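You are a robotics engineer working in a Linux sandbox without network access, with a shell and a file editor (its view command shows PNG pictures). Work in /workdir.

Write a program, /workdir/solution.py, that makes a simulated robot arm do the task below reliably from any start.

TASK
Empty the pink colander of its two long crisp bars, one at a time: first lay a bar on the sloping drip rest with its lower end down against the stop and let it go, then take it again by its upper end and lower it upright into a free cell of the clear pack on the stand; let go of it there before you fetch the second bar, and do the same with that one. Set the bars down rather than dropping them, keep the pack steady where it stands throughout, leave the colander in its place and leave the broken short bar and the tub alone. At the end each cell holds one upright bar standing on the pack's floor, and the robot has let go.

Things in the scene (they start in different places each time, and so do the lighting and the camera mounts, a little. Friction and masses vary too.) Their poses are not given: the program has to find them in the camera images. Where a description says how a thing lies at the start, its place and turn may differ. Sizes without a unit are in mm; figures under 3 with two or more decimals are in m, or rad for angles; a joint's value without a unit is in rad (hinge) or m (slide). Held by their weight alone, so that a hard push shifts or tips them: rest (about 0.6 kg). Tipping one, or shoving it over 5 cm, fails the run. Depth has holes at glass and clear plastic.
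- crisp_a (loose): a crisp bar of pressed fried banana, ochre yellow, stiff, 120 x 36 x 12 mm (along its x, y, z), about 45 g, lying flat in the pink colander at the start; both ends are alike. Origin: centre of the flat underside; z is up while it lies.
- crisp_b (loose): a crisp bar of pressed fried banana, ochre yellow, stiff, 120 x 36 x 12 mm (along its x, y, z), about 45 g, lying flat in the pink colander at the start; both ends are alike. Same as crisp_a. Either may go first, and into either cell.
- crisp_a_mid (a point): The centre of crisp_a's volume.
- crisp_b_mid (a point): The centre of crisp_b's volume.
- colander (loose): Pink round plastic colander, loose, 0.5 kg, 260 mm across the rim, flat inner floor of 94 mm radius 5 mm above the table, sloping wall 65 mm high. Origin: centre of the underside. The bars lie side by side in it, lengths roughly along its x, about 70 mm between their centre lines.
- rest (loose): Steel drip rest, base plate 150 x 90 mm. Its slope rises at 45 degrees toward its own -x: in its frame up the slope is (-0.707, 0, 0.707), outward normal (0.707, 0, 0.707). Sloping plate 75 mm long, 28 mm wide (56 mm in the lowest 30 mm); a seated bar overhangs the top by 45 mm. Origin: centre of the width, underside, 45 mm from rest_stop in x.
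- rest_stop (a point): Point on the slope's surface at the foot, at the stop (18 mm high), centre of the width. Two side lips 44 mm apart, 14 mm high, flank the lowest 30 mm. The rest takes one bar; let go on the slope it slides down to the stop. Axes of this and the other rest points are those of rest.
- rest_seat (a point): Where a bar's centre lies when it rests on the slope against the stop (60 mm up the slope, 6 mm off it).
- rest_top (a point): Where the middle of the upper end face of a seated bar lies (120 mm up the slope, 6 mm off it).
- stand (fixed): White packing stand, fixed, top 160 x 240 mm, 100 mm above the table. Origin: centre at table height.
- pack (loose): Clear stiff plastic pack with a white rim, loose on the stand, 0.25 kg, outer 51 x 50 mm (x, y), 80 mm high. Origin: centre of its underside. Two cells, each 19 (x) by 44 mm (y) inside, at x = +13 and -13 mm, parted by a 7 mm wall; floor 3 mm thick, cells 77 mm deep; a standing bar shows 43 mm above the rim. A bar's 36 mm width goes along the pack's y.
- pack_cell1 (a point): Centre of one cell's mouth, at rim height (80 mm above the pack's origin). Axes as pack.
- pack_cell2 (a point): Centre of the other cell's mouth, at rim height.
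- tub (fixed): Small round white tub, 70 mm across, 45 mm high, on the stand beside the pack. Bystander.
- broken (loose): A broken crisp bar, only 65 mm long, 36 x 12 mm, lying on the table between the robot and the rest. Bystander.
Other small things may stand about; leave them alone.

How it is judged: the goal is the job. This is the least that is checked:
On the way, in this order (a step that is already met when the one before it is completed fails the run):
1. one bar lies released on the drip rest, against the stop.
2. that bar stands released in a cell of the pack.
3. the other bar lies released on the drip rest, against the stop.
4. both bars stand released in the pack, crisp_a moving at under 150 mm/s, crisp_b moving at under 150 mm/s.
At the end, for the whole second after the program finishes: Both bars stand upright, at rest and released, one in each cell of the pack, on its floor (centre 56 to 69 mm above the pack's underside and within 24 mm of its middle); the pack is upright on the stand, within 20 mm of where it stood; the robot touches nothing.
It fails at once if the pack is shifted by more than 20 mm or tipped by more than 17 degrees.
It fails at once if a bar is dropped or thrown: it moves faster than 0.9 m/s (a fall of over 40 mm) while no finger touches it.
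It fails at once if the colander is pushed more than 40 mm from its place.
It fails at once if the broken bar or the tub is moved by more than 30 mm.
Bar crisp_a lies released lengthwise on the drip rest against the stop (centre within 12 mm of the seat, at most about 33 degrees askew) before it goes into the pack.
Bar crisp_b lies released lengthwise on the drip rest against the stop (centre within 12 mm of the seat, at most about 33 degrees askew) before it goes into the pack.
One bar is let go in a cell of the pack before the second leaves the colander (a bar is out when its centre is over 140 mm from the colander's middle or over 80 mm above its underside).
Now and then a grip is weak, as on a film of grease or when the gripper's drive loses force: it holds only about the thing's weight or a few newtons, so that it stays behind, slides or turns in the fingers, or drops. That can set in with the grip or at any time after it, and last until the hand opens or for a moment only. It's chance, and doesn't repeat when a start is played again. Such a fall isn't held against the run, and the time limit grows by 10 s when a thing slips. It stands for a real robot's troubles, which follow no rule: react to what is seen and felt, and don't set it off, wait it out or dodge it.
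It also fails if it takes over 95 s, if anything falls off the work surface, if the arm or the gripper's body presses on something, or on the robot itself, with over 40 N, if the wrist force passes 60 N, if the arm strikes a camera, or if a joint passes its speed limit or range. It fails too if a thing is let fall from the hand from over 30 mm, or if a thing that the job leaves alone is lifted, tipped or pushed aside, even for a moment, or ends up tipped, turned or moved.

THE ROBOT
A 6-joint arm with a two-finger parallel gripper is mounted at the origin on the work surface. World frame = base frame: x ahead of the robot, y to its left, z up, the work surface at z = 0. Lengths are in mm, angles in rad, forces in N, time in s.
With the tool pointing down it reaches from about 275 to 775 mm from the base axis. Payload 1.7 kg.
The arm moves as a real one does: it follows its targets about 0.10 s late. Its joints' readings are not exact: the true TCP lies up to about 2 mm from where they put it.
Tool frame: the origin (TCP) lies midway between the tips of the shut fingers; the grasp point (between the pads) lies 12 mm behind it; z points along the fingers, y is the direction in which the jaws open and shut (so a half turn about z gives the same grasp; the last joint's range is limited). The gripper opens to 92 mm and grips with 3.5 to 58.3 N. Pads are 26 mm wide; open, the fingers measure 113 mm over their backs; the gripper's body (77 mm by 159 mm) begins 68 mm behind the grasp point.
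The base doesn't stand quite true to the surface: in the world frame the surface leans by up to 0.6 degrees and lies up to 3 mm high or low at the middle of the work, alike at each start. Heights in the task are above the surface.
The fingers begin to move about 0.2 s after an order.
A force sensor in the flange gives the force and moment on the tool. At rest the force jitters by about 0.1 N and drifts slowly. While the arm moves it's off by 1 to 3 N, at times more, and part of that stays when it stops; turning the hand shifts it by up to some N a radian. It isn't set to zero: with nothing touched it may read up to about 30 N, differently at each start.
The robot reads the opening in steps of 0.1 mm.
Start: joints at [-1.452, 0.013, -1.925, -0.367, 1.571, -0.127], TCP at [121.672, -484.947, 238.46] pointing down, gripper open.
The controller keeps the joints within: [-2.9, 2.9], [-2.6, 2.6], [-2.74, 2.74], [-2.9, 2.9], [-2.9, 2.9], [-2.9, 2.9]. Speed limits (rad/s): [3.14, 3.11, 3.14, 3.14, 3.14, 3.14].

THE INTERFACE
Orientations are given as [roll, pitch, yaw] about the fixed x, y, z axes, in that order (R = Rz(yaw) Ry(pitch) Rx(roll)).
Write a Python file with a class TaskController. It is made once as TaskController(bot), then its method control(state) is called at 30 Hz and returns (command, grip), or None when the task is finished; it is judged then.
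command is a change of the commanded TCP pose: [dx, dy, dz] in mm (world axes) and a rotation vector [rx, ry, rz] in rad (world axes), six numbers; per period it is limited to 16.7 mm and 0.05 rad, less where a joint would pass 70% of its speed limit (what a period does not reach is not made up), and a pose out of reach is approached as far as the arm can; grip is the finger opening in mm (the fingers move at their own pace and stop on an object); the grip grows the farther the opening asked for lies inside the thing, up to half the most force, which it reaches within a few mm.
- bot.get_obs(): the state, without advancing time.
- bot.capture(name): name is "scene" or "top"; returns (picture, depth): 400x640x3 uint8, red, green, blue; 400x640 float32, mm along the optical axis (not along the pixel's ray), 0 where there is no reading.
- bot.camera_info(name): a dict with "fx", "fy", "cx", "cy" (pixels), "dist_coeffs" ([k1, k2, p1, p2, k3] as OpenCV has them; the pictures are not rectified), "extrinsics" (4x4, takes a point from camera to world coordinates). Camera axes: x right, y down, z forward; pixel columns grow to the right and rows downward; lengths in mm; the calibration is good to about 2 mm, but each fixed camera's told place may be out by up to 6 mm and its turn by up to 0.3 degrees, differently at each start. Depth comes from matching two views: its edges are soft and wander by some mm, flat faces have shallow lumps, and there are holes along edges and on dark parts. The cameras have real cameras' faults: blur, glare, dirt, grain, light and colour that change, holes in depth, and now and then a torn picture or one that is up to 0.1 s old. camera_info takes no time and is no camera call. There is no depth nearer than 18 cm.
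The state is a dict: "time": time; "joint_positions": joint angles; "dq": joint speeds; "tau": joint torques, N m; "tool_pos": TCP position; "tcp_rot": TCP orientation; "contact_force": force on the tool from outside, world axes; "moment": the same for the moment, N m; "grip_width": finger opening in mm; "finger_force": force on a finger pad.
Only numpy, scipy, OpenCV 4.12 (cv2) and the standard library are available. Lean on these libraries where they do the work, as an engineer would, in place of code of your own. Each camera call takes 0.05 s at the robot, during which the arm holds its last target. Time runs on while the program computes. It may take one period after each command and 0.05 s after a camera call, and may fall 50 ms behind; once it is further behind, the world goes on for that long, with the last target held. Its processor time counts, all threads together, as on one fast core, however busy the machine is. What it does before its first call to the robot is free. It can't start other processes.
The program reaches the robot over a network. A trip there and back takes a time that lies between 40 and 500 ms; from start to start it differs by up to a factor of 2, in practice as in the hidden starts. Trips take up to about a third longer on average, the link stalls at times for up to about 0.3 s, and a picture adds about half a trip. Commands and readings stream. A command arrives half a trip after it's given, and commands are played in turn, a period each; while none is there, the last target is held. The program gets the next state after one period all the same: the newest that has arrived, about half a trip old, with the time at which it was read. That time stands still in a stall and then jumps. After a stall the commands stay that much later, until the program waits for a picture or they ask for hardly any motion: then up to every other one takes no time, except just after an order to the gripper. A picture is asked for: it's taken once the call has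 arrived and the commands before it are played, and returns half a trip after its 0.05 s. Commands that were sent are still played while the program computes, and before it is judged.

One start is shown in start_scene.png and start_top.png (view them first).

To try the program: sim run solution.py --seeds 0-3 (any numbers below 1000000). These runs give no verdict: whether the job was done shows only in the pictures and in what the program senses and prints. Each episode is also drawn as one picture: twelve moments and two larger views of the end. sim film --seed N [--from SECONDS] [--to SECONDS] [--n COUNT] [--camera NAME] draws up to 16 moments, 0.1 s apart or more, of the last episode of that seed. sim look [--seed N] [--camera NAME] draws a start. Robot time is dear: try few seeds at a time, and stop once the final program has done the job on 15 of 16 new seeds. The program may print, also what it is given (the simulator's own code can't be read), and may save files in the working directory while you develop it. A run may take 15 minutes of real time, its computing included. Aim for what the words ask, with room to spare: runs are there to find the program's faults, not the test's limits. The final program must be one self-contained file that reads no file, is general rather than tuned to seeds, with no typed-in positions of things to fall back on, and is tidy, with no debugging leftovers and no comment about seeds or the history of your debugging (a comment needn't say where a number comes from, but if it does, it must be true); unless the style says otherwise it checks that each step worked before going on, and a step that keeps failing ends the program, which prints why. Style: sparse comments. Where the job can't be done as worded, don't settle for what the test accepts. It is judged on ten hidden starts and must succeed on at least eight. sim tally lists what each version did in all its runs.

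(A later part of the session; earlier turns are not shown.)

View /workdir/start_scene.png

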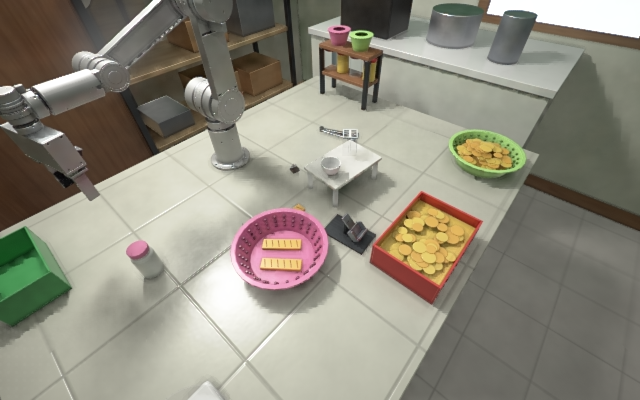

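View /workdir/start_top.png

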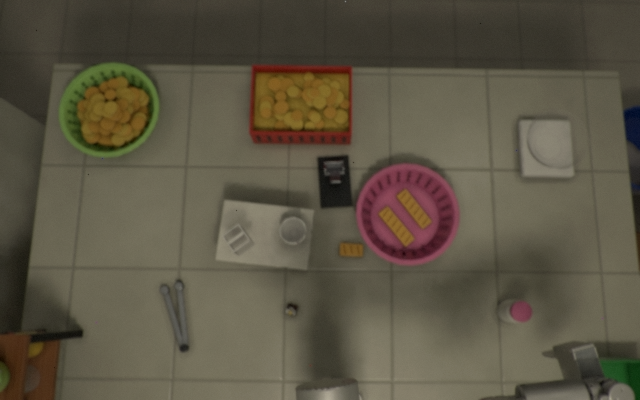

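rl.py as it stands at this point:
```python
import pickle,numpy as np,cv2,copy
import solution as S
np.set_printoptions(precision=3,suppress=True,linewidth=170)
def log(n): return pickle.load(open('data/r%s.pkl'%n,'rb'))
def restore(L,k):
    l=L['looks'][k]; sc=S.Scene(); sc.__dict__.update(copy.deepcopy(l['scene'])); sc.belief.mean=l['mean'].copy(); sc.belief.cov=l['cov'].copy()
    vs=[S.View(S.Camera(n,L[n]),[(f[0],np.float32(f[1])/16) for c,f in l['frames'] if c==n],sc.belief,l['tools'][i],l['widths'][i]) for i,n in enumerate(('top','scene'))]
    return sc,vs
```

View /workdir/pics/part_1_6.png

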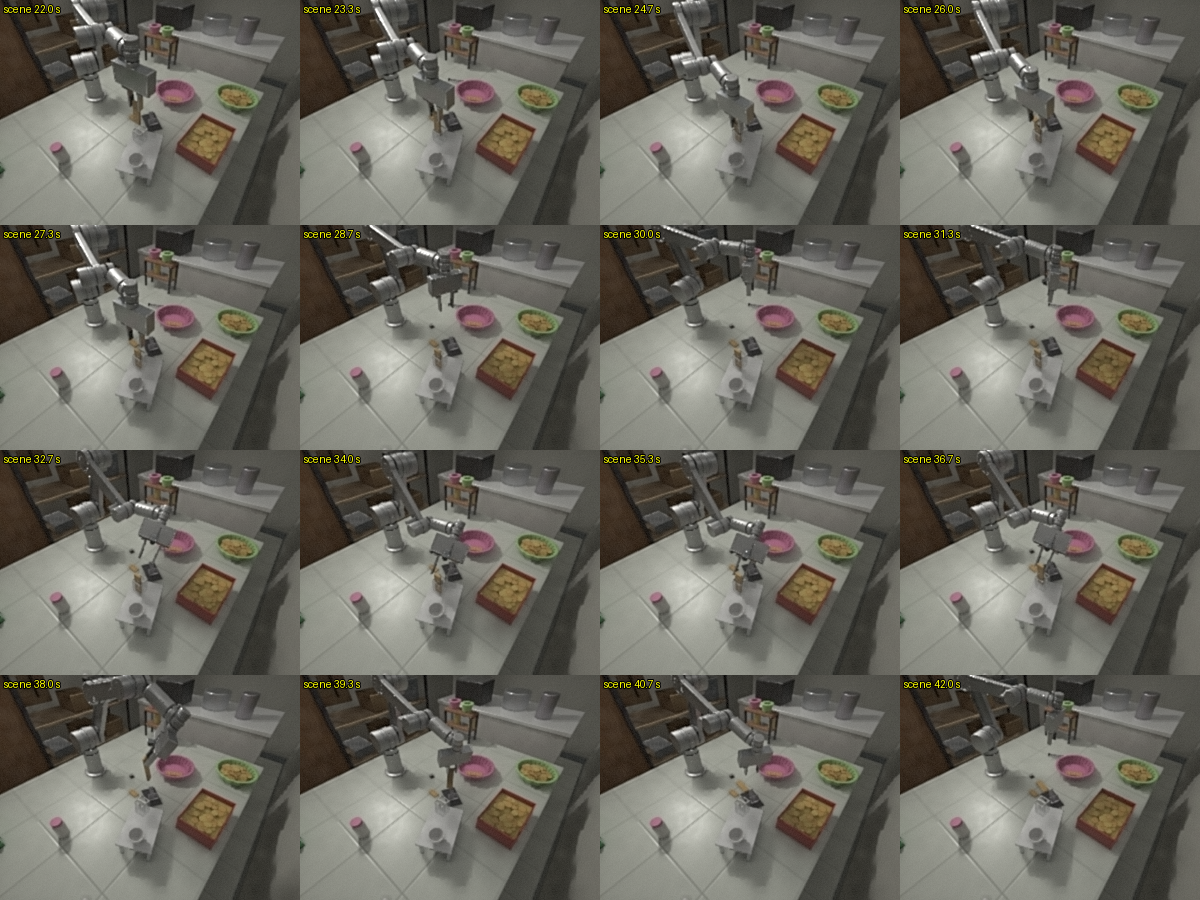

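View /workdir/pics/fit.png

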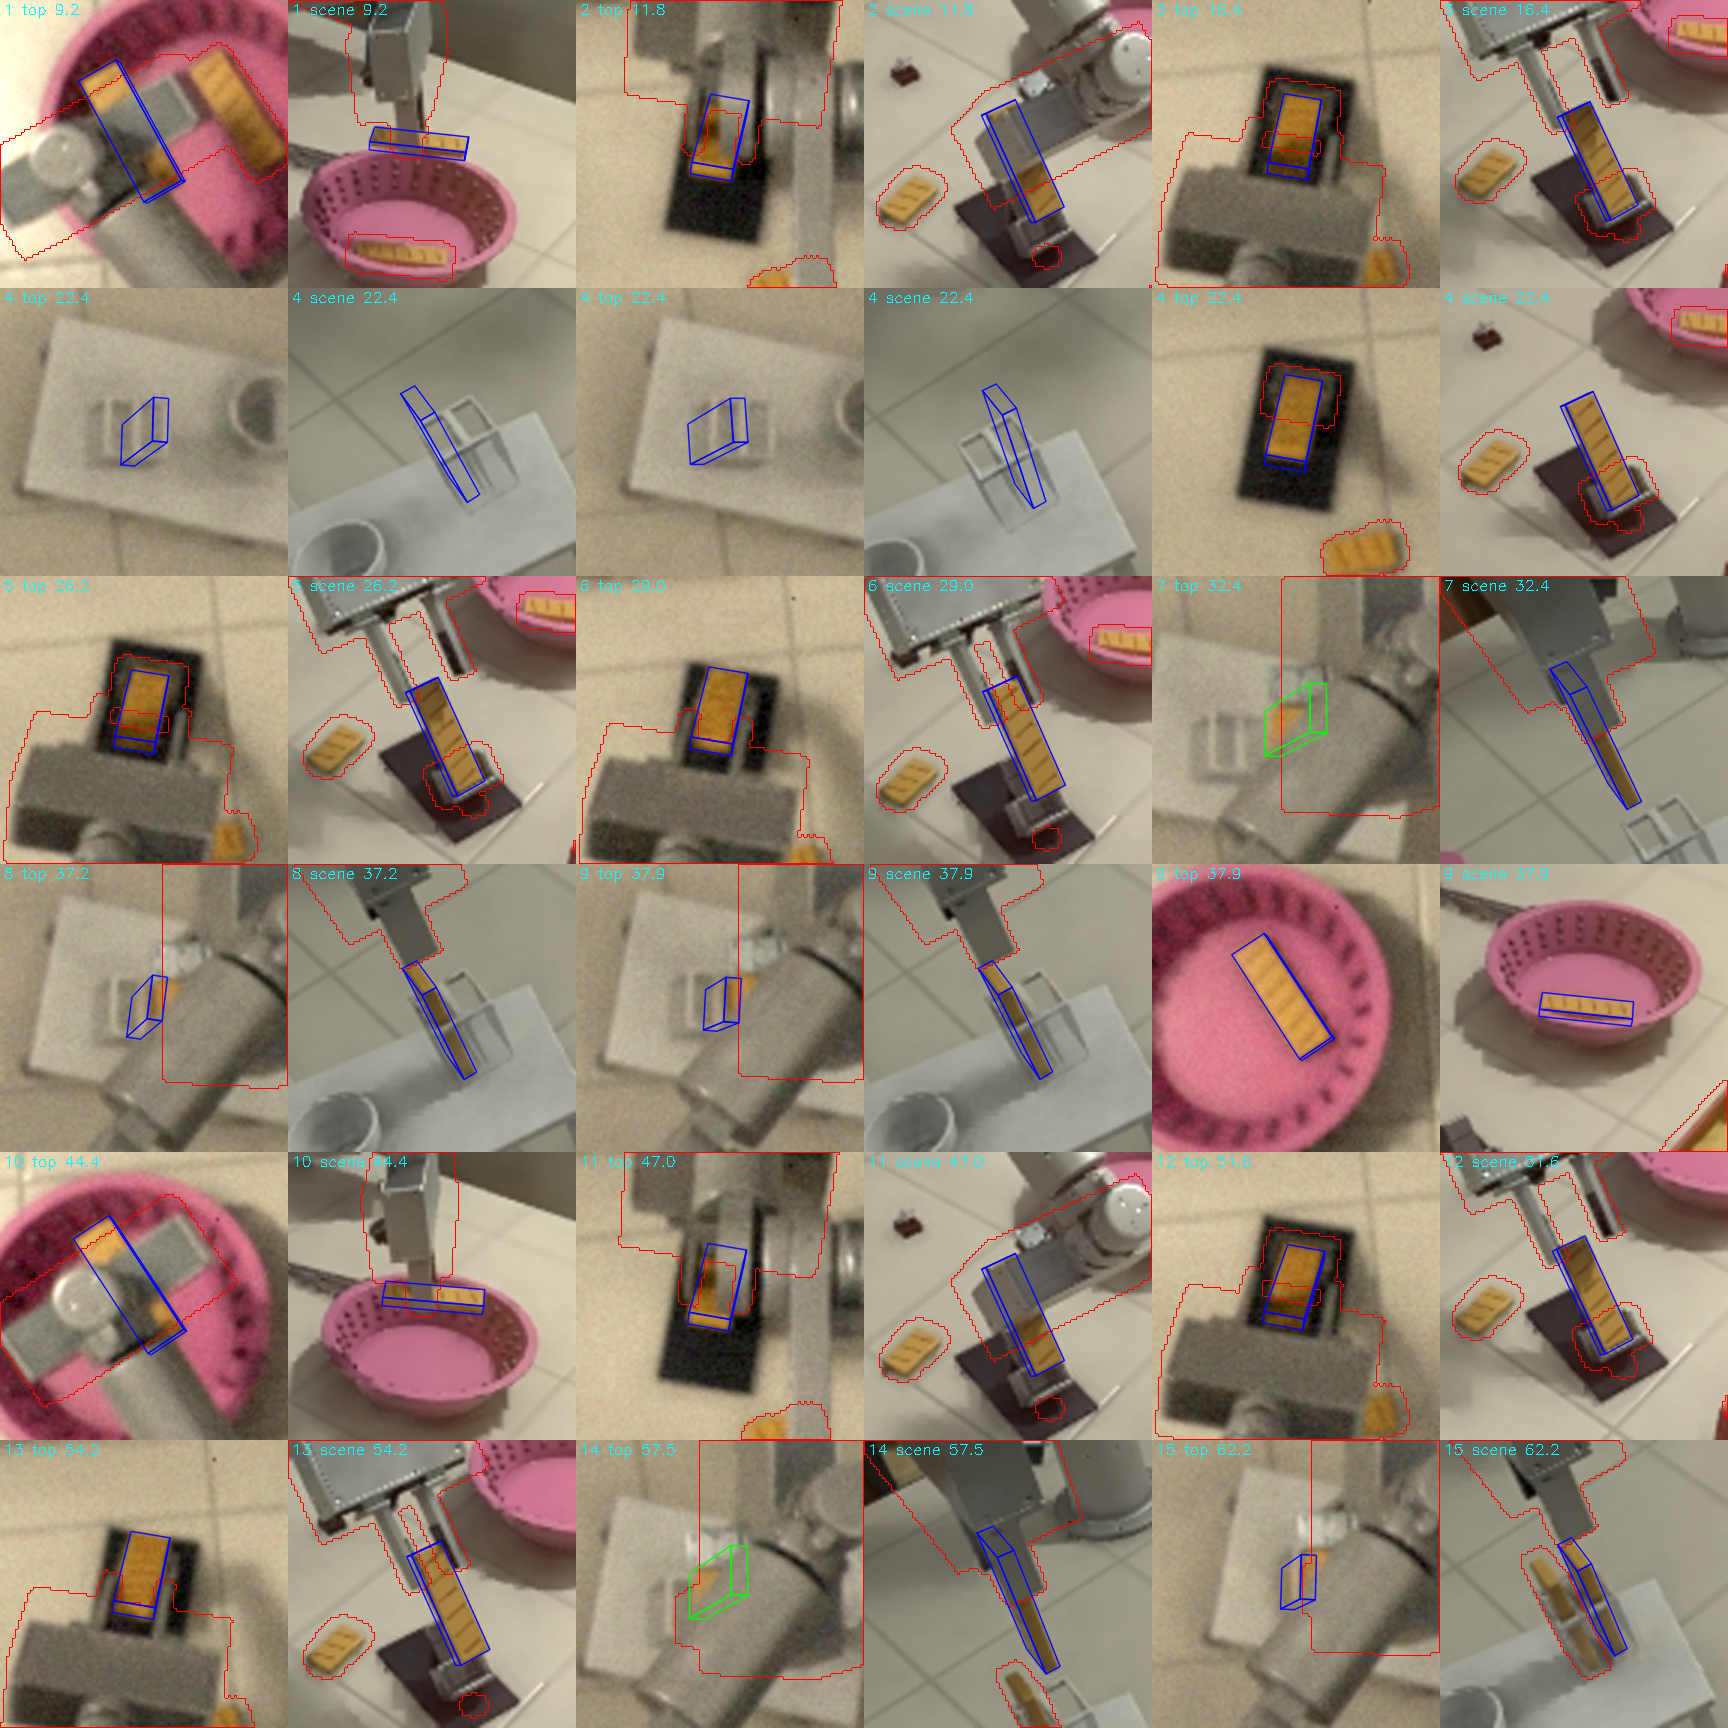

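```bash
cd /workdir; cat > t5.py <<'E'
from rl import *
D=[]
for n in(1,2,3,7):
    L=log(n); cache={}
    for k,cn,nm,T,hid,scale,ok in L['fits']:
        if nm!='bar' or not ok: continue
        if k not in cache: cache[k]=restore(L,k)
        sc,vs=cache[k]; v=vs[cn=='scene']; h=np.unpackbits(hid).reshape(400,640)>0
        p=S.Patch(v,S.BAR,T,v.ochre,h,3,False)
        if p.seen>0.95 and 1-np.mean(p.mismatch(T)**2)>0.8: D.append((cn,v,sc.belief.camera(v.camera)@T,h))
print(len(D))
def ev(half,blur=None):
    if blur: S.BLUR.update(top=blur[0],scene=blur[1])
    sh=S.Shape((-np.array(half),np.array(half))); M={'top':[],'scene':[]}
    for cn,v,T,h in D: M[cn].append(v.fit(sh,T,[5,5,.5,.02,.02,.1],v.ochre,h,(3,)).match)
    print(half,blur,[round(np.mean(m),4) for m in M.values()])
for l in(58.5,59,59.5,60,60.5): ev((l,18,6))
for w in(17,17.5,18.5): ev((60,w,6))
for b in((1.1,.7),(1.3,.9),(1.5,1.1),(1.7,1.3)): ev((60,18,6),b)
E
python3 t5.py
cat > t6.py <<'E'
from rl import *
import sys
for n in sys.argv[1:]:
    L=log(n)
    for k in range(1,len(L['looks'])):
        if not L['looks'][k]['frames']: continue
        sc,vs=restore(L,k); out=[]
        P=np.concatenate([S.apply(S.inv(sc.belief.pack())@sc.belief.table(),v.points[v.valid&v.yellow]) for v in vs])
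        for cell in(1,-1):
            c=P[(abs(P[:,0]-13*cell)<11)&(abs(P[:,1])<26)&(P[:,2]>10)&(P[:,2]<70)]
            out.append((len(c),np.percentile(c[:,2],[50,95]).round(1).tolist() if len(c) else None))
        if out[0][0]+out[1][0]: print(n,k,vs[0].tool[:3,3].round(),sc.filled,out)
E
python3 t6.py 1 2 3 7
```

```text
32
(58.5, 18, 6) None [np.float64(0.918), np.float64(0.8868)]
(59, 18, 6) None [np.float64(0.9215), np.float64(0.8865)]
(59.5, 18, 6) None [np.float64(0.9229), np.float64(0.8859)]
(60, 18, 6) None [np.float64(0.9229), np.float64(0.8854)]
(60.5, 18, 6) None [np.float64(0.9218), np.float64(0.8847)]
(60, 17, 6) None [np.float64(0.8966), np.float64(0.8793)]
(60, 17.5, 6) None [np.float64(0.9141), np.float64(0.884)]
(60, 18.5, 6) None [np.float64(0.9234), np.float64(0.8818)]
(60, 18, 6) (1.1, 0.7) [np.float64(0.9567), np.float64(0.9144)]
(60, 18, 6) (1.3, 0.9) [np.float64(0.9754), np.float64(0.938)]
(60, 18, 6) (1.5, 1.1) [np.float64(0.9798), np.float64(0.9461)]
(60, 18, 6) (1.7, 1.3) [np.float64(0.9718), np.float64(0.9423)]
1 5 [529. 377. 321.] [] [(55, [61.9, 69.1]), (1, [69.9, 69.9])]
1 6 [530. 377. 265.] [] [(185, [29.7, 49.1]), (5, [20.5, 21.1])]
1 7 [ 598. -226.  137.] [1] [(176, [27.9, 42.3]), (4, [30.0, 31.8])]
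1 8 [604. -70. 114.] [1] [(185, [28.0, 45.0]), (2, [26.7, 31.5])]
1 9 [589. -69. 127.] [1] [(187, [28.9, 44.2]), (5, [25.1, 29.3])]
1 10 [592. -70. 144.] [1] [(192, [28.1, 44.7]), (10, [22.4, 29.3])]
1 11 [526. 402. 319.] [1] [(191, [28.0, 45.3]), (73, [60.6, 69.6])]
1 12 [529. 402. 266.] [1] [(216, [30.2, 42.7]), (113, [29.9, 49.9])]
2 7 [ 410. -331.  316.] [] [(24, [60.1, 68.6]), (0, None)]
2 8 [ 412. -330.  266.] [] [(97, [29.6, 43.6]), (2, [64.1, 64.9])]
2 9 [ 412. -330.  266.] [] [(93, [28.8, 42.7]), (0, None)]
2 10 [484. 324. 136.] [1] [(182, [30.4, 43.0]), (0, None)]
2 11 [540.  11. 112.] [1] [(165, [31.7, 42.4]), (0, None)]
2 12 [525.  15. 123.] [1] [(181, [31.1, 43.8]), (0, None)]
2 13 [530.  14. 142.] [1] [(174, [30.8, 42.6]), (0, None)]
2 14 [ 414. -306.  315.] [1] [(86, [30.5, 43.4]), (31, [60.4, 69.1])]
2 15 [ 415. -306.  266.] [1] [(84, [29.4, 43.3]), (91, [29.8, 45.2])]
3 5 [605. 272. 317.] [] [(22, [63.9, 69.2]), (0, None)]
3 6 [604. 273. 265.] [] [(84, [26.8, 40.4]), (0, None)]
3 7 [ 490. -229.  136.] [1] [(159, [29.1, 41.2]), (0, None)]
3 8 [454.  40. 125.] [1] [(154, [25.8, 40.3]), (0, None)]
3 9 [448.  42. 124.] [1] [(168, [27.0, 39.7]), (0, None)]
3 10 [451.  41. 141.] [1] [(143, [27.5, 40.9]), (0, None)]
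3 11 [614. 245. 317.] [1] [(70, [22.4, 48.7]), (44, [60.0, 68.7])]
3 12 [613. 245. 318.] [1] [(65, [23.1, 41.1]), (43, [60.5, 69.1])]
3 13 [613. 245. 318.] [1] [(58, [22.7, 38.1]), (37, [61.6, 68.5])]
7 5 [472. 431. 318.] [] [(59, [62.6, 69.2]), (3, [55.7, 66.8])]
7 6 [473. 430. 266.] [] [(157, [28.3, 42.2]), (3, [25.4, 27.9])]
7 7 [ 439. -292.  136.] [1] [(175, [28.7, 45.2]), (7, [24.6, 29.0])]
7 8 [574.  69. 114.] [1] [(167, [27.5, 44.2]), (5, [19.2, 24.9])]
7 9 [557.  70. 127.] [1] [(167, [28.7, 43.4]), (4, [16.3, 25.1])]
7 10 [562.  67. 145.] [1] [(183, [28.9, 42.6]), (2, [13.2, 13.3])]
7 11 [473. 456. 318.] [1] [(175, [31.7, 44.8]), (77, [56.2, 68.3])]
7 12 [474. 457. 266.] [1] [(207, [32.8, 44.5]), (141, [31.9, 43.6])]
```

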